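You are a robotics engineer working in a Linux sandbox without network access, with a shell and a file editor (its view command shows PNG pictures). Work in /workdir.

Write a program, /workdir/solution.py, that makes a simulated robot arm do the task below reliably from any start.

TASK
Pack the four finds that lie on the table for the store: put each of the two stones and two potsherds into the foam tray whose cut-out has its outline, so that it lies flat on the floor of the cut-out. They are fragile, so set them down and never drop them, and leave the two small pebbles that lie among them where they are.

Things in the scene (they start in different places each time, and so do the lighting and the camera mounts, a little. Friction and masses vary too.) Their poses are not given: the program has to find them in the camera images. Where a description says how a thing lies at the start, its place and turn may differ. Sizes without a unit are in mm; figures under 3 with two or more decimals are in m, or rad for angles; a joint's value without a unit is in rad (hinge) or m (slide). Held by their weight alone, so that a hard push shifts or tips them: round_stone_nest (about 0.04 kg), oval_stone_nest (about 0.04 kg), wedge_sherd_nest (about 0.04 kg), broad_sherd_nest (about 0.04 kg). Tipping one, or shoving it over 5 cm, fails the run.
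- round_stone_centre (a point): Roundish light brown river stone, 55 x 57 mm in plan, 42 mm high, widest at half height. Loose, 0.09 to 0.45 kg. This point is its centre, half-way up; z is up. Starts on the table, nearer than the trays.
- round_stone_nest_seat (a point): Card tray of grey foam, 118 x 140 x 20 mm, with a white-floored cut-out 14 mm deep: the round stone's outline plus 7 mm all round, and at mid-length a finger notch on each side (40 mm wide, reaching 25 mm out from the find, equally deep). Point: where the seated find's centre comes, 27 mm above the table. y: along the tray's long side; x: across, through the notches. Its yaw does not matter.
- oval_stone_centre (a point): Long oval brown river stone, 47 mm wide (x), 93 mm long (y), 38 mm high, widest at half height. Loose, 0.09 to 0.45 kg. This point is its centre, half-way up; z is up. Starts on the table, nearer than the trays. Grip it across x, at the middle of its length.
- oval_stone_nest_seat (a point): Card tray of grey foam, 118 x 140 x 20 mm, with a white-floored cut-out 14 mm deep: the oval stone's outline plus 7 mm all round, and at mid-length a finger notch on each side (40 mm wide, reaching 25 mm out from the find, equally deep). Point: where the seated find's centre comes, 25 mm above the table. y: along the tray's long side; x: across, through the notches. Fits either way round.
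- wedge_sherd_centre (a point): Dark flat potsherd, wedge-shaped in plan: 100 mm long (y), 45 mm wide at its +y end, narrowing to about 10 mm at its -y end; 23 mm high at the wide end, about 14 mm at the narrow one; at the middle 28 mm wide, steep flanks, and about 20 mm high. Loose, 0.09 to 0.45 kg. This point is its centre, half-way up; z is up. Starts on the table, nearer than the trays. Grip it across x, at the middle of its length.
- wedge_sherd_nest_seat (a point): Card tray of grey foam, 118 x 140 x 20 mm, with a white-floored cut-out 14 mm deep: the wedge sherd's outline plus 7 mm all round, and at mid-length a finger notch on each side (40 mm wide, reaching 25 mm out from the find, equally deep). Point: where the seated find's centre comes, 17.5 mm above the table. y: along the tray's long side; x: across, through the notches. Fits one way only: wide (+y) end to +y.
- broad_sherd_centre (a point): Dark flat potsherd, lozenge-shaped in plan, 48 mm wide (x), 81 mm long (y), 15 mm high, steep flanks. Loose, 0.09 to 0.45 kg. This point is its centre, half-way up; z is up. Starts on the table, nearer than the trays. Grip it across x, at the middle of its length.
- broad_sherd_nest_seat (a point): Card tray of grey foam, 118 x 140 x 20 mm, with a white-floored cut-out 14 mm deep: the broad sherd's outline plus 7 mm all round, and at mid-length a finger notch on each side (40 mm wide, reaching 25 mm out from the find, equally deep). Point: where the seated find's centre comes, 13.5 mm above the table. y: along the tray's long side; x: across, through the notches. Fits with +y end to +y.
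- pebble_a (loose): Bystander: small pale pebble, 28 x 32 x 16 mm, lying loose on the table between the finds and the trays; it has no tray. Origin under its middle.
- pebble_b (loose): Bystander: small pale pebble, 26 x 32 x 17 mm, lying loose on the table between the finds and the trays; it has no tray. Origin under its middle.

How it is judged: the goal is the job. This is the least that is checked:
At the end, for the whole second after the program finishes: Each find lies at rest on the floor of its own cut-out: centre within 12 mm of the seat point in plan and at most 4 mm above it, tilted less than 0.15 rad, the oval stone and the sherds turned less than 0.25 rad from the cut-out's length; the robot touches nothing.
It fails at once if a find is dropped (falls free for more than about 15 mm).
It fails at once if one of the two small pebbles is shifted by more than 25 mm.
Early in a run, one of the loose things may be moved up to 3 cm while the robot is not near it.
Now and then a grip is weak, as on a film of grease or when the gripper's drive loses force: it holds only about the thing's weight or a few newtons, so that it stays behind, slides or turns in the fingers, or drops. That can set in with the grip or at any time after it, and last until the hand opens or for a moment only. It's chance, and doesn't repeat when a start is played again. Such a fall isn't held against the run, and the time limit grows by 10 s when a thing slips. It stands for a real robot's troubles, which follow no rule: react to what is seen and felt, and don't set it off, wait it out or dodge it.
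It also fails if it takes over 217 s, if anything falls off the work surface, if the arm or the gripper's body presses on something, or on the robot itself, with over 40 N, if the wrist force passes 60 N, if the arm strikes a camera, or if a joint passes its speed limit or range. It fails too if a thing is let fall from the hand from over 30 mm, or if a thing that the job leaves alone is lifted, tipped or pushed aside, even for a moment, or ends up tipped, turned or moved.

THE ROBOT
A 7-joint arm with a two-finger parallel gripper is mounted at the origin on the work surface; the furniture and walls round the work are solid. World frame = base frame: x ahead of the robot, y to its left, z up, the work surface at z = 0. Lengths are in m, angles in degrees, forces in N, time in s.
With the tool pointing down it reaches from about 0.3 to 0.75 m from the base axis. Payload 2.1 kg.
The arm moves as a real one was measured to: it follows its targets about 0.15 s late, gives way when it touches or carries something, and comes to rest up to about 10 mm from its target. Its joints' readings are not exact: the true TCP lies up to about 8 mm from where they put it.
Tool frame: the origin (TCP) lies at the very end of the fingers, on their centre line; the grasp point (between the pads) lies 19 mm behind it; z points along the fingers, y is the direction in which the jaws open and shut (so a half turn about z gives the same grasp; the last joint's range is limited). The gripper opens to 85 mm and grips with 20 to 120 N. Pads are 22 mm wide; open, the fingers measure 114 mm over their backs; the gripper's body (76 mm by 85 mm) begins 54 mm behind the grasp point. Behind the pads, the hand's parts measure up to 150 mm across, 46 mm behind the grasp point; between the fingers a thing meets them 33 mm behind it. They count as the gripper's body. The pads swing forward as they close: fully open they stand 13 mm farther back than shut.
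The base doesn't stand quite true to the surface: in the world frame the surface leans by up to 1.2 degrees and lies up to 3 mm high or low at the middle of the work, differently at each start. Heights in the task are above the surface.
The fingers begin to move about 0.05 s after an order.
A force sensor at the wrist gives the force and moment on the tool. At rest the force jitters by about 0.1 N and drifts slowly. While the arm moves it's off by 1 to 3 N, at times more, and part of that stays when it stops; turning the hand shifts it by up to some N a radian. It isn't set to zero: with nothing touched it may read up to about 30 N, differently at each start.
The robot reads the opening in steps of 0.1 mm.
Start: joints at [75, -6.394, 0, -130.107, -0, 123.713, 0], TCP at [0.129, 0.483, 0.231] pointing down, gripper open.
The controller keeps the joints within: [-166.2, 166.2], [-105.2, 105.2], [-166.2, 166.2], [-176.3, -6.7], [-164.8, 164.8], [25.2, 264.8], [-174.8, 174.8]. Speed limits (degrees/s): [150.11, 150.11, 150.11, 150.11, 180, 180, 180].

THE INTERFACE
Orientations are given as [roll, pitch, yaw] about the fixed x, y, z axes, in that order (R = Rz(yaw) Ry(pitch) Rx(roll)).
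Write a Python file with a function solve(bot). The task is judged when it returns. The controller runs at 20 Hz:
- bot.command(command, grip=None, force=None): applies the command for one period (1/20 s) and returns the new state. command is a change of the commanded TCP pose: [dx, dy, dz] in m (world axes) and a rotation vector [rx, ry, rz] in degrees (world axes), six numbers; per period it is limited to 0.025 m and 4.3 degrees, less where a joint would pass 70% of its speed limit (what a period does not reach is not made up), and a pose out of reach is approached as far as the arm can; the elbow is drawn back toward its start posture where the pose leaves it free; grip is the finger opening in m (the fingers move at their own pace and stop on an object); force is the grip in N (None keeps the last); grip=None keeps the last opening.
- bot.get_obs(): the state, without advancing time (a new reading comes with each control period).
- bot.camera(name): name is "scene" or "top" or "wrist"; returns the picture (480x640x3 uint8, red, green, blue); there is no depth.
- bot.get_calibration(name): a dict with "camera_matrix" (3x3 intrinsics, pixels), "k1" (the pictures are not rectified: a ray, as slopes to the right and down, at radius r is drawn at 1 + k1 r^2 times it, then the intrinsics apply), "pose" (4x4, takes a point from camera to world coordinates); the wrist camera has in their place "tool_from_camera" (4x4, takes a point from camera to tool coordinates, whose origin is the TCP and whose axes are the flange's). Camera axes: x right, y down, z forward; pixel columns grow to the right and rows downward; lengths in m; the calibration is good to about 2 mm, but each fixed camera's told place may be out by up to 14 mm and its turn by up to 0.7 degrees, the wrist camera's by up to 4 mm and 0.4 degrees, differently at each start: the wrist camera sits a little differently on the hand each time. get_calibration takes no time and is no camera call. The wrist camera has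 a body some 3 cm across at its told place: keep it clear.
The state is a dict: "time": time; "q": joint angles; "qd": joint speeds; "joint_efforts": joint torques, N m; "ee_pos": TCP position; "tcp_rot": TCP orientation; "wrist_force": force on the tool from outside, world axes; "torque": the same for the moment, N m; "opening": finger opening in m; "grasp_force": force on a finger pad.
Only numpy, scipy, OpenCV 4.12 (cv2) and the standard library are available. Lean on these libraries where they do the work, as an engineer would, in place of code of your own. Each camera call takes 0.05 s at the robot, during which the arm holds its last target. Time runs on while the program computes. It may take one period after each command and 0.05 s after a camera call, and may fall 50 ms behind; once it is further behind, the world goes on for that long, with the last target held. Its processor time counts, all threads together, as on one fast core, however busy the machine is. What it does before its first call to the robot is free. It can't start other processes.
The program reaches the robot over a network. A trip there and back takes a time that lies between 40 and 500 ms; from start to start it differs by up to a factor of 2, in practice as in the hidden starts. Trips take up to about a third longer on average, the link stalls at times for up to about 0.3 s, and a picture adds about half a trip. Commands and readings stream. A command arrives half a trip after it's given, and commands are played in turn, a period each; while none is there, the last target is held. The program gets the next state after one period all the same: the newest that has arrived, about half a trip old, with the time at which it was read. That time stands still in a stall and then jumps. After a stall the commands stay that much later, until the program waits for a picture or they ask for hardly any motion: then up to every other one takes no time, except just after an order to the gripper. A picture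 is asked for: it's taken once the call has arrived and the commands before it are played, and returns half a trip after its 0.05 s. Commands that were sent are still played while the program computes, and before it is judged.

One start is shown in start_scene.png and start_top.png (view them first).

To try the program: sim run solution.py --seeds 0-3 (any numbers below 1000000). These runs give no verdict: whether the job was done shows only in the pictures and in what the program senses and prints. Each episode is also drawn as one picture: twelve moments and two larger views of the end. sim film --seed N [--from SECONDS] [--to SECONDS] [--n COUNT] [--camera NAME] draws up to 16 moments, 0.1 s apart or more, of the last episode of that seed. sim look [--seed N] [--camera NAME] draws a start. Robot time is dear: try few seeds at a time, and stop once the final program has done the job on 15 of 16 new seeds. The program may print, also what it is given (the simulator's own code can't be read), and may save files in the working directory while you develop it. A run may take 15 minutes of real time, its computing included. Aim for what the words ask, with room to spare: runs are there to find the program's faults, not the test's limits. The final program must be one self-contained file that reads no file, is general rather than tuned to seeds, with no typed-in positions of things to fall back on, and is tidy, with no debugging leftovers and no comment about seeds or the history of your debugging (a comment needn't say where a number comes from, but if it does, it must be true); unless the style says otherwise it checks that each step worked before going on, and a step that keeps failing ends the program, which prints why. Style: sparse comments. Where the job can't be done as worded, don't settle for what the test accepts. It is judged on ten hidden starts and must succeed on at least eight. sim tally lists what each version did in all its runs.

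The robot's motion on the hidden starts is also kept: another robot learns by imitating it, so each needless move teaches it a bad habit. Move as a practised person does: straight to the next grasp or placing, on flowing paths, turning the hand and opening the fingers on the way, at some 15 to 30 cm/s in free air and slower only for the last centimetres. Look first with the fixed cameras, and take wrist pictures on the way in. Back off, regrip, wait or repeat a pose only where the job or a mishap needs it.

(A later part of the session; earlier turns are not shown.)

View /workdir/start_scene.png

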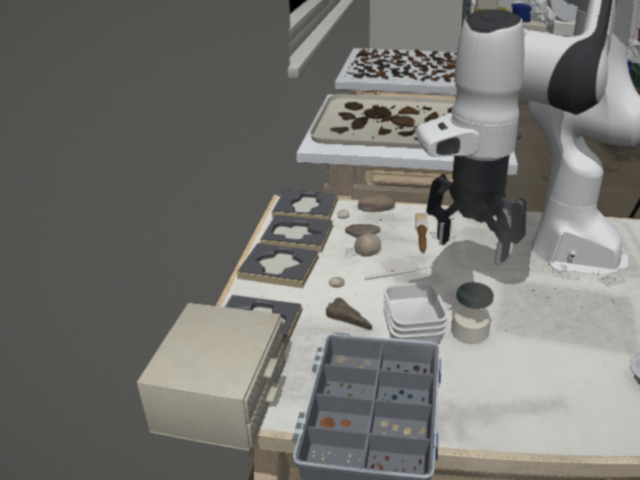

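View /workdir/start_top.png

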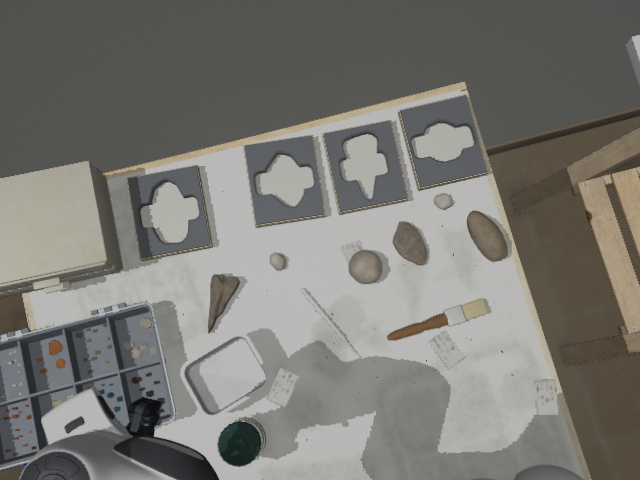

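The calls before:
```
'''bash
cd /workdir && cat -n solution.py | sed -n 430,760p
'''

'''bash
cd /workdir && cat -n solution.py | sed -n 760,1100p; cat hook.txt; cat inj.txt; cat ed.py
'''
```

```text
   430	    s = np.clip(s, 0, 1)
   431	    return s ** 3 * (10 - 15 * s + 6 * s * s)
   432	
   433	
   434	def to_pose(w):
   435	    return nudged(pose(w[:3], w[5]), [0, 0, 0, w[3], w[4], 0])
   436	
   437	
   438	def to_waypoint(T):
   439	    """(x, y, z, tilt x, tilt y, yaw), with the yaw inside the last joint's range."""
   440	    bearing = np.arctan2(T[1, 3], T[0, 3])
   441	    return np.r_[T[:3, 3], tilt_of(T)[:2], bearing + np.clip(wrap(yaw_of(T) - bearing), -2.9, 2.9)]
   442	
   443	
   444	class Arm:
   445	    """Streams smooth hand paths, leading the target by what friction would hold back."""
   446	
   447	    def __init__(self, bot):
   448	        self.bot, self.state = bot, bot.get_obs()
   449	        self.sent = self.hand()
   450	        self.target = to_waypoint(self.sent)
   451	        self.q = np.radians(self.state["q"])
   452	        self.qd, self.qdd, self.sliding = np.zeros((3, 7))
   453	        self.trim, self.load, self.squeeze = np.zeros(6), 0.0, 0.0
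   454	        self.clock, self.trip, self.trips = self.state["time"], 0.4, []
   455	        self.history = [np.r_[self.clock, self.target]]
   456	        self.states = [self.state]
   457	
   458	    def hand(self):
   459	        T = pose(self.state["ee_pos"])
   460	        T[:3, :3] = Rot.from_euler("xyz", self.state["tcp_rot"], degrees=True).as_matrix()
   461	        return T @ TOOL_IN_HAND
   462	
   463	    def empty(self):
   464	        return self.state["opening"] < self.squeeze + 0.001 and self.state["grasp_force"] < 1
   465	
   466	    def recent(self, key, count):
   467	        return np.array([state[key] for state in self.states[-count:]])
   468	
   469	    def step(self, target, grip=None, touching=False):
   470	        goal = to_pose(target)
   471	        twist = difference(goal, to_pose(self.target))
   472	        J = jacobian(self.q)
   473	        inverse = np.linalg.pinv(J)
   474	        dq = inverse @ twist - ELBOW_RETURN * self.q[2] * (np.eye(7) - inverse @ J)[2]
   475	        self.q, self.target = self.q + dq, np.array(target)
   476	        self.sliding = np.clip(self.sliding + np.clip(dq / 0.001, -0.4, 0.4), -1, 1)
   477	        self.qdd += 0.7 * ((dq / DT - self.qd) / DT - self.qdd)
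   478	        self.qd = dq / DT
   479	        torque = (0.95 * JOINT_FRICTION * self.sliding + JOINT_DAMPING * self.qd + J[2] * self.load
   480	                  + 0.5 * (JOINT_INERTIA * self.qdd + TOOL_MASS * J[:3].T @ J[:3] @ self.qdd))
   481	        stiffness = JOINT_STIFFNESS + J.T @ TOOL_STIFFNESS @ J
   482	        lead = J @ np.linalg.solve(stiffness, torque) - LAG * twist / DT
   483	        if not touching:
   484	            self.adjust_trim()
   485	        move = difference(nudged(goal, lead + self.trim), self.sent)
   486	        move = np.r_[limited(move[:3], 0.024), limited(move[3:], np.radians(4.2))]
   487	        self.sent = nudged(self.sent, move)
   488	        self.history.append(np.r_[self.clock + DT, target])
   489	        self.state = self.bot.command([*move[:3], *np.degrees(move[3:])], grip, GRIP_FORCE)
   490	        self.states.append(self.state)
   491	        self.clock = max(self.clock + DT, self.state["time"])
   492	
   493	    def due(self, earlier=0.0):
   494	        """Where the hand should have been when the newest state was read."""
   495	        path = np.array(self.history[-60:])
   496	        when = self.state["time"] - self.trip - LAG - DT - earlier
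   497	        return to_pose([np.interp(when, path[:, 0], column) for column in path.T[1:]])
   498	
   499	    def adjust_trim(self):
   500	        """Integrate the error across the path, and forget it on moving elsewhere."""
   501	        error = difference(self.due(), self.hand())
   502	        travel = difference(self.due(-0.1), self.due(0.1)) / 0.2
   503	        speed = np.linalg.norm(travel[:3])
   504	        error[:3] -= travel[:3] * (travel[:3] @ error[:3]) / (speed ** 2 + 0.02 ** 2)
   505	        error[5] /= 1 + (travel[5] / 0.1) ** 2
   506	        self.trim += 0.06 * error / (1 + (speed / 0.15) ** 2)
   507	        self.trim *= 1 - 0.3 * min(np.linalg.norm(travel[:2]), 0.3)
   508	        self.trim = np.r_[limited(self.trim[:3], 0.015), limited(self.trim[3:], 0.04)]
   509	
   510	    def hold(self, periods, grip=None, touching=False):
   511	        for _ in range(periods):
   512	            self.step(self.target, grip, touching)
   513	
   514	    def picture(self, camera):
   515	        before = self.clock
   516	        image = self.bot.camera(camera)
   517	        self.state = self.bot.get_obs()
   518	        self.states.append(self.state)
   519	        self.clock = max(self.clock, self.state["time"])
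   520	        if camera == "wrist":
   521	            self.trips.append((self.clock - before) / 1.5)
   522	            self.trip = min(self.trips)
   523	        self.history.append(np.r_[self.clock, self.target])
   524	        self.q = np.radians(self.state["q"])
   525	        return image
   526	
   527	    def travel(self, goal, grip=None, alarm=None):
   528	        """Arc to a pose, rising before moving off; eases to a halt if `alarm` says so."""
   529	        start = self.target
   530	        across = to_waypoint(goal) - start
   531	        up = np.eye(6)[2] * max(across[2], 0)
   532	        across -= up
   533	        up_time = 0.4 + up[2] / 0.21
   534	        delay = 0.5 * up_time if start[2] < 0.04 and up[2] > 0 else 0.0
   535	        across_time = 0.3 + max(np.linalg.norm(across[:3]) / 0.19, np.linalg.norm(across[3:]) / 0.7)
   536	        t, pace = 0.0, 1.0
   537	        while t < max(up_time, delay + across_time) and pace > 0:
   538	            if pace < 1 or (alarm and alarm()):
   539	                pace -= 0.2
   540	            t += pace * DT
   541	            self.step(start + up * ease(t / up_time) + across * ease((t - delay) / across_time),
   542	                      grip if t > 1.3 * delay else None, touching=t < self.trip + 0.3)
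   543	        return pace == 1
   544	
   545	    def lower(self, goal, grip=None, overtravel=0.0, creep=0.013):
   546	        """Line up and sink to a pose, or up to `overtravel` past it; True if stopped by contact."""
   547	        start, goal = self.target, to_waypoint(goal)
   548	        sideways = goal - start
   549	        side_time = 0.4 + max(np.linalg.norm(sideways[:2]) / 0.1, np.linalg.norm(sideways[3:]) / 0.7)
   550	        wait = max(0.0, side_time - 0.35 - (start[2] - goal[2]) / 0.25)
   551	        unloaded = self.state["wrist_force"][2]
   552	        t, z = 0.0, start[2]
   553	        while z > goal[2] - overtravel or t < side_time:
   554	            t += DT
   555	            speed = np.clip(0.4 * (t - wait), 0, min(0.15, creep + 2.8 * max(z - goal[2], 0)))
   556	            z = max(z - speed * DT, goal[2] - overtravel)
   557	            target = start + sideways * ease(t / side_time)
   558	            target[2] = z
   559	            self.step(target, grip, touching=self.state["ee_pos"][2] < goal[2] + 0.003)
   560	            push = self.recent("wrist_force", 3)[:, 2].mean() - unloaded
   561	            sunk = -np.diff(self.recent("ee_pos", 4)[:, 2]).sum()
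   562	            blocked = sunk < 0.001 and self.due()[2, 3] < start[2] - 0.01
   563	            if push > 9 or (push > 2.5 and blocked):
   564	                return True
   565	            if grip is None and self.empty():
   566	                break
   567	        return False
   568	
   569	    def relax(self):
   570	        """Take back the push that built up before a contact was reported."""
   571	        start = self.target
   572	        excess = max(self.state["ee_pos"][2] - 0.001 - start[2], 0)
   573	        for k in range(1, 5):
   574	            self.step(start + np.eye(6)[2] * excess * ease(k / 3), touching=True)
   575	
   576	    def close(self, opening, width):
   577	        """Shut the fingers gently on a thing, but not so far that they could flick it away."""
   578	        for gap in np.arange(opening, width - 0.006, -0.003)[1:]:
   579	            self.step(self.target, gap, touching=True)
   580	        began = self.clock
   581	        while self.clock < began + 2.0:
   582	            self.step(self.target, width - 0.012, touching=True)
   583	            openings = self.recent("opening", 8)
   584	            firm = self.state["grasp_force"] > 0.5 * GRIP_FORCE and np.ptp(openings[-2:]) < 0.0005
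   585	            if firm or np.ptp(openings) < 0.0003 and openings[-1] < opening - 0.004:
   586	                break
   587	        self.tighten(1)
   588	
   589	    def tighten(self, periods):
   590	        self.squeeze = max(self.state["opening"] - 0.006, 0.0)
   591	        self.hold(periods, self.squeeze, touching=True)
   592	
   593	
   594	# ---------------------------------------------------------------- the job
   595	
   596	# Spread of a pose about its guess: x, y, z in m, then turns about them in rad.
   597	FLAT = [0.02, 0.02, 0.005, 0.01, 0.01, 0.3]
   598	LEVELLED = [0.02, 0.02, 0.0003, 0.005, 0.005, 0.3]
   599	FALLEN = [0.02, 0.02, 0.007, 0.04, 0.04, 0.3]
   600	IN_GRIP = [0.008, 0.002, 0.001, 0.015, 0.015, 0.2]
   601	SLID = [0.015, 0.004, 0.008, 0.03, 0.2, 0.2]
   602	
   603	
   604	class Find(Thing):
   605	    """A thing to pack, with its tray and how high above its base the fingertips go."""
   606	
   607	    def __init__(self, shape, tip_height, is_stone):
   608	        super().__init__(shape.name, shape.plan, shape.height, shape.contours, shape.is_round)
   609	        self.tray, self.cut_out = tray(shape.name), parsed(CUT_OUTS[shape.name])
   610	        self.tip_height, self.is_stone = tip_height, is_stone
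   611	        self.disturbed, self.lies_level = False, True
   612	
   613	    def span(self, shift=0.0):
   614	        """Centre and width of the part between the pads."""
   615	        y = self.plan[abs(self.plan[:, 0] - shift) < 0.010, 1]
   616	        return (y.max() + y.min()) / 2, np.ptp(y)
   617	
   618	    def footprint(self, T):
   619	        """The outline of the part that would catch on a cut-out's rim."""
   620	        inset = 0.004 if self.is_stone else 0.0
   621	        return apply(T, at_height(self.plan - inset * normals(self.plan), 0))
   622	
   623	    def seat(self):
   624	        return self.tray.T @ pose([0, 0, TRAY_FLOOR])
   625	
   626	    def is_seated(self, slack):
   627	        lie = relative(self.seat(), self.T)
   628	        room = min(cv2.pointPolygonTest(self.cut_out.astype("f4"), point, True)
   629	                   for point in self.footprint(lie)[:, :2].tolist())
   630	        turn = wrap(yaw_of(lie), np.pi if self.is_stone else 2 * np.pi)
   631	        centred = np.hypot(*lie[:2, 3]) < 0.008 + slack
   632	        return room > -slack and centred and (self.is_round or abs(turn) < 0.2)
   633	
   634	
   635	class Packer:
   636	    def __init__(self, bot):
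   637	        oval = parsed(FIND_OUTLINES["oval stone"])
   638	        self.finds = [
   639	            Find(stone("round stone", ellipse(0.028, 0.028), 0.042, 0.021, 0.035, True), 0.011, True),
   640	            Find(stone("oval stone", oval, 0.038, 0.021, 0.05), 0.010, True),
   641	            Find(sherd("wedge sherd", 0.023, 0.019, 0.09), 0.008, False),
   642	            Find(sherd("broad sherd", 0.015, 0.0135, 0.0), 0.006, False)]
   643	        self.trays = [find.tray for find in self.finds]
   644	        self.pebbles = [stone("pebble", ellipse(0.0145, 0.0145), 0.017, 0.008, 0.02, True)
   645	                        for _ in range(2)]
   646	        self.things = self.finds + self.trays + self.pebbles
   647	        self.top, self.wrist = bot.get_calibration("top"), bot.get_calibration("wrist")
   648	        self.mount, self.mount_known = TOOL_IN_HAND @ self.wrist["tool_from_camera"], False
   649	        self.table_points, self.top_errors = [], []
   650	        self.arm = Arm(bot)
   651	
   652	    # -------- what is where
   653	
   654	    def table_height(self, T):
   655	        """A plane through the heights seen so far, held near z = 0 while they are few."""
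   656	        rows = [np.r_[1, p[:2] - T[:2, 3], p[2]] / sd for p, sd in self.table_points]
   657	        rows = np.array(rows + list(np.eye(3, 4) / [[0.007], [0.012], [0.012]]))
   658	        return np.linalg.lstsq(rows[:, :3], rows[:, 3], rcond=None)[0][0]
   659	
   660	    def on_table(self, T, height=0.0):
   661	        return pose([*T[:2, 3], self.table_height(T) + height], yaw_of(T))
   662	
   663	    def relief(self, points, others):
   664	        """Height above the table of the trays and the other things at each of the points."""
   665	        def cells(T, plan):
   666	            return np.round(apply(T, at_height(plan, 0))[:, :2] * 1000 + 1000).astype("i4")
   667	
   668	        grid = np.zeros((2000, 2000), "u1")
   669	        for find in self.finds:
   670	            cv2.fillPoly(grid, [cells(find.tray.T, find.tray.plan)], round(TRAY_TOP * 1000))
   671	            cv2.fillPoly(grid, [cells(find.tray.T, find.cut_out)], round(TRAY_FLOOR * 1000))
   672	        for thing in others:
   673	            top = max(thing.T[2, 3] - self.table_height(thing.T), 0) + thing.height
   674	            plan = thing.plan + normals(thing.plan) * (0.005 if thing in self.pebbles else 0.002)
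   675	            cv2.fillPoly(grid, [cells(thing.T, plan)], round(top * 1000))
   676	        u, v = np.moveaxis(np.round(points[..., :2] * 1000 + 1000).astype(int), -1, 0)
   677	        return grid[v, u] / 1000
   678	
   679	    def others(self, find):
   680	        return [thing for thing in self.finds + self.pebbles if thing is not find]
   681	
   682	    def top_view(self):
   683	        view = View(self.arm.picture("top"), self.top, self.top["pose"])
   684	        eye, axis = view.T[:3, 3], view.T[:3, 2]
   685	        return view, eye - axis * eye[2] / axis[2]
   686	
   687	    def survey(self):
   688	        for _ in range(3):
   689	            view, centre = self.top_view()
   690	            missing = []
   691	            for thing in self.finds + self.trays:
   692	                thing.T, score = view.spot(thing, centre, 0.4)
   693	                if score > (0.58 if thing in self.trays else 0.5):
   694	                    view.hide(thing.block())
   695	                else:
   696	                    missing.append(thing.name)
   697	            if not missing:
   698	                break
   699	        else:
   700	            raise Failure("the top camera does not show the " + ", ".join(missing))
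   701	        among = np.concatenate([thing.block() for thing in self.finds + self.trays])
   702	        view.hide_outside(among)
   703	        for pebble in self.pebbles:
   704	            pebble.T, _ = view.spot(pebble, among.mean(0) * [1, 1, 0], 0.3)
   705	            view.hide(pebble.block())
   706	
   707	    def wrist_view(self):
   708	        arm = self.arm
   709	        arm.hold(3)
   710	        image = arm.picture("wrist")
   711	        if not self.mount_known and arm.state["opening"] > 0.04 and not arm.load:
   712	            self.calibrate_mount(View(image, self.wrist, self.mount))
   713	        view = View(image, self.wrist, arm.hand() @ self.mount)
   714	        for block in hand_blocks(arm.state["opening"]):
   715	            view.hide(apply(arm.hand(), block))
   716	        return view
   717	
   718	    def calibrate_mount(self, view):
   719	        """Correct the wrist camera's place on the hand by where it sees the fingertips."""
   720	        starts = [pose([x, y, 0]) for x in (0, -0.004, 0.004) for y in (0, -0.004, 0.004)]
   721	        T, score = view.best_fit(fingertips(self.arm.state["opening"]), starts,
   722	                                 [0.004] * 3 + [1e-4] * 3)
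   723	        if score > 0.7 and np.linalg.norm(T[:3, 3]) < 0.01:
   724	            self.mount, self.mount_known = relative(T, self.mount), True
   725	
   726	    def locate(self, view, thing, radius=0.06, must_show=0.4, height=0.0):
   727	        """Fit a thing lying flat near where it was last seen."""
   728	        centre = self.on_table(thing.T, height)[:3, 3]
   729	        starts = view.search(thing, centre, radius, thing.yaws(0.5), 0.0025, 4)
   730	        return view.best_fit(thing, starts, LEVELLED if height else FLAT, 0.8, must_show)
   731	
   732	    def locate_fallen(self, view, find):
   733	        """Fit a find that may have landed any way round, on the table or on a tray."""
   734	        starts = [T for z in (0.003, TRAY_TOP) for T in view.search(
   735	            find, self.on_table(find.T, z)[:3, 3], 0.13, find.yaws(step=0.17), 0.003, 3)]
   736	        T, _ = view.best_fit(find, starts, FALLEN, 0.9, 0.6)
   737	        return view.best_fit(find, [T, T @ HALF_TURN], FALLEN, 1.0, 0.6)
   738	
   739	    def settle(self, view, find):
   740	        """Take a fallen find's height from what lies under it, which the picture shows poorly."""
   741	        def fitted(height):
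   742	            ray = find.T[:3, 3] - view.T[:3, 3]
   743	            level = self.on_table(find.T, height)
   744	            level[:2, 3] += ray[:2] * (level[2, 3] - find.T[2, 3]) / ray[2]
   745	            return view.fit(find, level, LEVELLED)[0]
   746	
   747	        for height in (0.0, TRAY_FLOOR, TRAY_TOP):
   748	            T = fitted(height)
   749	            under = self.relief(find.footprint(T), [])
   750	            if np.mean(np.isclose(under, height)) > (0.95 if height < TRAY_TOP else 0.75):
   751	                return T, True
   752	        return fitted((under.min() + under.max()) / 2), False
   753	
   754	    def record(self, view, thing, T, height_sd):
   755	        """Keep a close measurement, and carry the top camera's error over to the other things."""
   756	        self.table_points.append((T[:3, 3], height_sd))
   757	        T, _ = view.fit(thing, self.on_table(T), LEVELLED)
   758	        if not thing.seen_close:
   759	            before = self.top_error()
   760	            self.top_errors.append(before + (T - thing.T)[:2, 3])
```

```text
   760	            self.top_errors.append(before + (T - thing.T)[:2, 3])
   761	            for other in self.things:
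   762	                if not other.seen_close:
   763	                    other.T[:2, 3] += self.top_error() - before
   764	        thing.T, thing.seen_close = T, True
   765	
   766	    def top_error(self):
   767	        return np.median(self.top_errors, 0) if self.top_errors else np.zeros(2)
   768	
   769	    def refresh(self, view, things):
   770	        """Update those of the things that lie on the table and show well enough."""
   771	        for thing in things:
   772	            if thing.T[2, 3] < self.table_height(thing.T) + 0.005 or thing in self.trays:
   773	                T, score = view.fit(thing, self.on_table(thing.T), LEVELLED, 0.5)
   774	                if score < 0.7:
   775	                    T, score = self.locate(view, thing, 0.04, 0.8 if thing in self.pebbles else 0.5)
   776	                if score > (0.5 if thing in self.trays else 0.65):
   777	                    thing.T, thing.seen_close = T, True
   778	            if thing not in self.trays:
   779	                view.hide(thing.surface(thing.T))
   780	
   781	    # -------- picking
   782	
   783	    def hand_yaw(self, find):
   784	        """The grasp yaw that keeps the wrist nearest mid-range, both picking and placing."""
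   785	        def strain(T, turn):
   786	            return abs(wrap(yaw_of(T) + turn - np.arctan2(T[1, 3], T[0, 3])))
   787	
   788	        along = find.tray.T if find.is_round else find.T
   789	        poses = [along] if find.is_stone else [along, find.tray.T]
   790	        return yaw_of(along) + min((0, np.pi), key=lambda turn: max(strain(T, turn) for T in poses))
   791	
   792	    def look_at(self, find, height):
   793	        """Move above a find, opening the fingers to suit, and take a wrist picture."""
   794	        above = self.on_table(pose(find.T[:3, 3], self.hand_yaw(find)), height)
   795	        self.arm.travel(above, find.span()[1] + 0.016 if self.mount_known else 0.085)
   796	        return self.wrist_view()
   797	
   798	    def sight(self, find):
   799	        """Measure a find and its neighbours from close above."""
   800	        view = self.look_at(find, 0.11 if find.disturbed else 0.09)
   801	        T, score = (None, 0.0) if find.disturbed else self.locate(view, find)
   802	        if score > 0.6:
   803	            self.record(view, find, T, 0.003)
   804	        else:
   805	            find.disturbed = True
   806	            view = self.track_down(view, find)
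   807	        around = view.without(find.surface(find.T))
   808	        self.refresh(around, [t for t in self.others(find) if distance(t.T, find.T) < 0.12])
   809	        self.refresh(around, [t for t in self.trays if distance(t.T, find.T) < 0.1])
   810	        if find.disturbed:
   811	            find.T, find.lies_level = self.settle(view, find)
   812	
   813	    def track_down(self, view, find):
   814	        """Get a close picture of a find that is not where or how it was."""
   815	        for _ in range(4):
   816	            T, score = self.locate_fallen(view, find)
   817	            if score < 0.8 and not find.is_stone:
   818	                if self.locate_fallen(view, find.mirrored())[1] > max(score + 0.12, 0.65):
   819	                    raise Failure(f"the {find.name} fell upside down, and the hand cannot turn it over")
   820	            if score > 0.55:
   821	                find.T, find.seen_close = T, True
   822	                if distance(T, self.arm.hand()) < 0.045:
   823	                    return view
   824	            else:
   825	                self.search_from_top(find)
   826	            view = self.look_at(find, 0.11)
   827	        raise Failure(f"the {find.name} cannot be seen clearly")
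   828	
   829	    def search_from_top(self, thing):
   830	        here = self.arm.target[:2]
   831	        self.arm.travel(pose([*(0.32 * here / np.linalg.norm(here)), 0.22], self.arm.target[5]))
   832	        view, centre = self.top_view()
   833	        for other in self.others(thing):
   834	            view.hide(other.surface(nudged(other.T, [*-self.top_error(), 0, 0, 0, 0])))
   835	        T, score = view.spot(thing, centre, 0.4)
   836	        if score < 0.45:
   837	            raise Failure(f"the {thing.name} is lost from sight")
   838	        thing.T = nudged(T, [*self.top_error(), 0, 0, 0, 0])
   839	
   840	    def plan_grasp(self, find):
   841	        """The hand pose and opening nearest the ideal that keep the fingers off other things."""
   842	        yaw, tip = self.hand_yaw(find), find.tip_height if find.lies_level else 0.0
   843	        turns = np.arange(-6, 7) * 0.25 if find.is_round else [0.0]
   844	        shifts = [0.0] if find.is_round else [0.0, -0.004, 0.004, -0.008, 0.008]
   845	        finger = np.mgrid[-0.013:0.0131:0.002, 0:0.0151:0.001].reshape(2, -1).T
   846	        options, prints, costs = [], [], []
   847	        for turn, shift, gap in itertools.product(turns, shifts, (0.008, 0.006, 0.004)):
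   848	            middle, width = find.span(shift)
   849	            hand = pose(apply(find.T, np.array([shift, middle, tip])), yaw + turn)
   850	            side = finger + [0, width / 2 + gap]
   851	            options.append((hand, width, width + 2 * gap))
   852	            prints.append(apply(hand, at_height(np.r_[side, -side], 0)))
   853	            costs.append(0.003 * abs(turn) + 0.4 * abs(shift) + 0.5 * (0.008 - gap))
   854	        floors = self.table_height(find.T) + self.relief(np.array(prints), self.others(find)).max(1)
   855	        raises = np.maximum(floors + 0.005 - find.T[2, 3] - tip, 0)
   856	        best = np.argmin(raises + costs)
   857	        hand, width, opening = options[best]
   858	        hand[2, 3] += min(raises[best], 0.7 * find.height - tip) - tip_setback(width)
   859	        return hand, width, opening
   860	
   861	    def pick(self, find):
   862	        """Grip the find; returns its pose in the hand."""
   863	        arm = self.arm
   864	        hand, width, opening = self.plan_grasp(find)
   865	        if arm.lower(hand, opening):
   866	            arm.relax()
   867	            if arm.state["ee_pos"][2] > find.T[2, 3] + 0.7 * find.height:
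   868	                raise Mishap("a finger landed on something")
   869	        arm.close(opening, width)
   870	        gripped, force = arm.state["opening"], arm.state["grasp_force"]
   871	        if gripped > width + 0.008 or force < 0.3 * GRIP_FORCE:
   872	            arm.hold(6, opening, touching=True)
   873	            raise Mishap(f"the grip is poor ({gripped * 1000:.0f} mm, {force:.0f} N)")
   874	        held = relative(arm.hand(), find.T)
   875	        held[1, 3] = relative(hand, find.T)[1, 3]
   876	        return held
   877	
   878	    # -------- placing
   879	
   880	    def seating_pose(self, find, held):
   881	        """The hand pose that seats the find, leaning the hand only if the find hangs askew."""
   882	        lean = tilt_of(held) * (np.linalg.norm(tilt_of(held)) > 0.1)
   883	        centre = np.array([0, 0, find.height / 2])
   884	        held = nudged(pose(apply(held, centre), 0 if find.is_round else yaw_of(held)), [0, 0, 0, *lean])
   885	        hand = pose(centre) @ np.linalg.inv(held)
   886	        bearing = np.arctan2(find.tray.T[1, 3], find.tray.T[0, 3])
   887	        if find.is_stone and abs(wrap(yaw_of(find.seat() @ hand) - bearing)) > np.pi / 2:
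   888	            hand = HALF_TURN @ hand
   889	        return find.seat() @ hand
   890	
   891	    def carry(self, find, held, goal, clearance=0.022):
   892	        """Carry the find to above a hand pose, as low as clears the way; False if it slips."""
   893	        arm = self.arm
   894	        way = np.linspace(arm.target[:2], goal[:2, 3], 30)[:, None]
   895	        sweep = np.mgrid[-0.07:0.071:0.01, -0.07:0.071:0.01].reshape(2, -1).T
   896	        tallest = max(self.relief(way + sweep, self.others(find)).max(), TRAY_TOP)
   897	        hang = max(-apply(held, at_height(find.plan, 0))[:, 2].min(), 0)
   898	        above = goal.copy()
   899	        above[2, 3] = self.table_height(goal) + tallest + hang + clearance
   900	        width, arm.load = arm.state["opening"], TYPICAL_WEIGHT
   901	        return arm.travel(above, alarm=lambda: abs(arm.state["opening"] - width) > 0.003)
   902	
   903	    def see_held(self, view, find, held, unsure):
   904	        """Measure the find's pose in the hand; None if it is not there or badly out of place."""
   905	        if self.arm.empty():
   906	            return None
   907	        view = view.in_frame(self.arm.hand())
   908	        starts = [pose([x, 0, 0], turn) @ held for x in (0, -0.01, 0.01) for turn in (0, -0.15, 0.15)]
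   909	        T, score = view.best_fit(find, starts, IN_GRIP, 0.85)
   910	        if unsure or score < (0.55 if find.is_round else 0.75):
   911	            pitches = [0] if find.is_round else [0, -0.25, 0.25]
   912	            starts = [nudged(pose([x, 0, z]), [0, 0, 0, 0, pitch, 0]) @ held
   913	                      for pitch in pitches for x in (0, -0.012, 0.012) for z in (0, -0.008)]
   914	            slid, slid_score = view.best_fit(find, starts, SLID, 0.93)
   915	            risen = slid[2, 3] > held[2, 3] + 0.004 and find.lies_level
   916	            if slid_score > score + 0.08 and not risen:
   917	                T, score = slid, slid_score
   918	        view.hide(find.surface(T))
   919	        usable = np.linalg.norm(tilt_of(T)) < 0.3 and abs(T[0, 3]) < 0.014 and T[2, 3] > -0.02
   920	        return T if score > 0.5 and usable else None
   921	
   922	    def release(self, gap=0.012):
   923	        self.arm.relax()
   924	        self.arm.load = 0.0
   925	        self.arm.hold(3, self.arm.state["opening"] + gap, touching=True)
   926	
   927	    def abandon(self, find, held, grasp):
   928	        """Set a badly held find back where it was taken from, or note where it fell."""
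   929	        arm = self.arm
   930	        arm.hold(3)
   931	        if not arm.empty():
   932	            arm.tighten(round(arm.trip / DT) + 4)
   933	        for _ in range(3):
   934	            if arm.empty() or self.carry(find, held, grasp, clearance=0.045):
   935	                break
   936	        if not arm.empty():
   937	            arm.hold(round(arm.trip / DT) + 4)  # the force sensor must read the hand at rest
   938	            arm.lower(nudged(grasp, [0, 0, 0.035, 0, 0, 0]), overtravel=0.045, creep=0.025)
   939	        if arm.empty():
   940	            last = [s for s in arm.states if s["grasp_force"] > 1][-1]
   941	            find.T, arm.load = pose([*last["ee_pos"][:2], 0], yaw_of(find.T)), 0.0
   942	        else:
   943	            self.release(0.018)
   944	
   945	    def place(self, find, held):
   946	        """Set the find down in its tray; True if it was felt to reach the cut-out's floor."""
   947	        arm, grasp = self.arm, self.arm.hand()
   948	        trouble, caught, radius = "it would not go into its cut-out", False, 0.06
   949	        for _ in range(4):
   950	            carried = self.carry(find, held, self.seating_pose(find, held), 0.4 * radius)
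   951	            view = self.wrist_view() if carried else None
   952	            seen = self.see_held(view, find, held, caught or not find.lies_level) if carried else None
   953	            if seen is None:
   954	                trouble = "it slipped in the fingers"
   955	                break
   956	            held = seen
   957	            T, score = self.locate(view, find.tray, radius)
   958	            if score < 0.45:
   959	                trouble, radius = "its tray is not to be seen", 0.15
   960	                continue
   961	            self.record(view, find.tray, T, 0.0015)
   962	            goal, width = self.seating_pose(find, held), arm.state["opening"]
   963	            if distance(goal, arm.hand()) > 0.04:
   964	                continue
   965	            touched = arm.lower(goal, overtravel=0.018)
   966	            if arm.empty():
   967	                trouble = "it slipped in the fingers"
   968	                break
   969	            high = arm.state["ee_pos"][2] - goal[2, 3]
   970	            if high > (0.016 if caught else 0.008):
   971	                caught = True
   972	                continue
   973	            find.T = arm.hand() @ held
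   974	            steady = abs(arm.state["opening"] - width) < 0.002
   975	            self.release()
   976	            return touched and steady and abs(high) < 0.005 and find.lies_level
   977	        self.abandon(find, held, grasp)
   978	        raise Mishap(trouble)
   979	
   980	    # -------- all together
   981	
   982	    def pack(self, find):
   983	        for tries in range(MAX_TRIES + 1):
   984	            self.sight(find)
   985	            if find.is_seated(slack=0.0):
   986	                return
   987	            if tries == MAX_TRIES or self.arm.clock > TIME_LIMIT:
   988	                raise Failure(f"the {find.name} is still not seated after {tries} tries")
   989	            find.disturbed = True
   990	            try:
   991	                if self.place(find, self.pick(find)):
   992	                    return
   993	            except Mishap as mishap:
   994	                print(f"{find.name}: {mishap}; trying again")
   995	
   996	    def doubtful_finds(self):
   997	        """Rise clear of the trays and look over all four."""
   998	        places = np.array([tray.T[:2, 3] for tray in self.trays])
   999	        middle = (places.min(0) + places.max(0)) / 2
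  1000	        self.arm.travel(pose([*middle, 0.21], self.arm.target[5]))
  1001	        view, doubtful = self.wrist_view(), []
  1002	        for find in self.finds:
  1003	            T, score = self.locate(view, find, 0.025, height=TRAY_FLOOR)
  1004	            if score > 0.45:
  1005	                find.T = T
  1006	                self.refresh(view.without(find.surface(T)), [find.tray])
  1007	            if score <= 0.45 or not find.is_seated(slack=0.003):
  1008	                doubtful.append(find)
  1009	        return doubtful
  1010	
  1011	    def run(self):
  1012	        self.survey()
  1013	        # The stones go first: they are the tallest obstacles, and forgive an unknown table height.
  1014	        for pair in (self.finds[:2], self.finds[2:]):
  1015	            for find in sorted(pair, key=lambda f: distance(f.T, self.arm.hand())):
  1016	                self.pack(find)
  1017	        for find in self.doubtful_finds():
  1018	            self.pack(find)
  1019	
  1020	
  1021	def solve(bot):
  1022	    try:
  1023	        Packer(bot).run()
  1024	        print("All four finds are seated.")
  1025	    except Failure as failure:
  1026	        print(f"Stopping: {failure}")

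import pickle,time as _time,traceback
_solve=solve
def solve(bot):
    L={'cmd':[],'pics':[],'ev':[],'txt':[],'cal':{n:bot.get_calibration(n) for n in('top','wrist')}};P=[]
    def say(*a):
        s='%.1f '%P[0].arm.clock+' '.join(str(x) for x in a);L['txt'].append(s);print(s)
    r=lambda v:np.round(np.array(v)*1e3,1)
    def wrapm(C,n,f):
        o=getattr(C,n)
        def g(s,*a,**k):
            if C is Packer and not P:P.append(s)
            if C is Arm and n!='step':L['ev'].append((len(L['cmd']),n))
            x=o(s,*a,**k);f(s,x,*a,**k);return x
        setattr(C,n,g)
    wrapm(Arm,'step',lambda s,x,t,*a,**k:L['cmd'].append((s.clock,s.target.copy(),s.sent.copy(),s.state,s.trim.copy(),s.due(),s.hand())))
    wrapm(Arm,'picture',lambda s,x,c:L['pics'].append(dict(im=x,cam=c,st=s.state,fits=[],n=len(L['cmd']))))
    def bf(s,x,th,*a,**k):
        if x[0] is not None:L['pics'][-1]['fits'].append((th.name,x[0],x[1],s.T,[s.silhouette(c,x[0])[1] for c in th.contours]))
    wrapm(View,'best_fit',bf)
    wrapm(Packer,'survey',lambda s,x:say('survey trip %.2f'%s.arm.trip,[round(f[2],2) .item() for f in L['pics'][-1]['fits'][1::2]]))
    wrapm(Packer,'calibrate_mount',lambda s,x,*a:say('mount',s.mount_known,r((s.mount-TOOL_IN_HAND@s.wrist['tool_from_camera'])[:3,3])))
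    wrapm(Packer,'record',lambda s,x,v,th,T,sd:say('see',th.name,'%.2f'%L['pics'][-1]['fits'][-1][2],'z',r(T[2,3]),r(th.T[2,3]),'off',r((th.T-s.arm.hand())[:2,3])))
    wrapm(Packer,'locate_fallen',lambda s,x,*a:say('fallen %.2f'%x[1],r(x[0][:3,3]),round(np.degrees(yaw_of(x[0])))))
    wrapm(Packer,'settle',lambda s,x,*a:say('settle',r(x[0][:3,3]),x[1]))
    wrapm(Packer,'see_held',lambda s,x,v,f,h,u:say('  held',[round(q[2],2).item() for q in L['pics'][-1]['fits']],None if x is None else (r(difference(x,h)[:3]),np.degrees(difference(x,h)[3:]).round(1))))
    wrapm(Arm,'lower',lambda s,x,g,*a,**k:k and say('  down',x,r(difference(s.hand(),g)[:3]),np.degrees(difference(s.hand(),g)[3:]).round(1)))
    wrapm(Arm,'close',lambda s,x,*a:say('  grip',r(s.state['opening']),round(s.state['grasp_force']),r(difference(s.hand(),to_pose(s.target))[:3])))
    wrapm(Arm,'travel',lambda s,x,*a,**k:x or say('  ALARM',r(s.state['opening'])))
    def sd(s,x,slack):
        l=relative(s.seat(),s.T)
        if distance(s.T,s.tray.T)<.1:say('seated',s.name,x,r(l[:2,3]),'yaw %.1f'%np.degrees(yaw_of(l)))
    wrapm(Find,'is_seated',sd)
    try:_solve(bot)
    except Exception:traceback.print_exc();print(traceback.format_exc())
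    n='d/r_%d.pkl'%(_time.time()*1000%1e8);pickle.dump(L,open(n,'wb'));print(n)

_solve2=solve
def solve(bot):
    import random
    class B:
        n=0;k=0;at=None;done=0
        def __getattr__(s,a): return getattr(bot,a)
        def command(s,c,grip=None,force=None):
            o=bot.get_obs();holding=o['grasp_force']>30 and o['opening']>.01
            if holding:
                if s.n==0:
                    s.k+=1;s.at=random.randint(14,50) if s.k%2 and s.done<4 else None
                s.n+=1
                if s.n==s.at: print('INJECT at',s.n,o['time'],o['ee_pos'].round(3));s.w=o['opening']+.012;s.t=5;s.done+=1
            elif o['grasp_force']<1 and s.n>5: s.n=0
            if getattr(s,'t',0): s.t-=1;grip=s.w if s.t else 0.
            return bot.command(c,grip,force)
    _solve2(B())
class Ed:
    def __init__(s,f='solution.py'): s.f=f;s.s=open(f).read()
    def r(s,a,b):
        assert s.s.count(a)==1,(s.s.count(a),a); s.s=s.s.replace(a,b)
    def between(s,a,b,new):
        i=s.s.index(a);j=s.s.index(b,i);s.s=s.s[:i]+new+s.s[j:]
    def save(s):
        open(s.f,'w').write(s.s);open('dbg.py','w').write(s.s+open('hook.txt').read())
```

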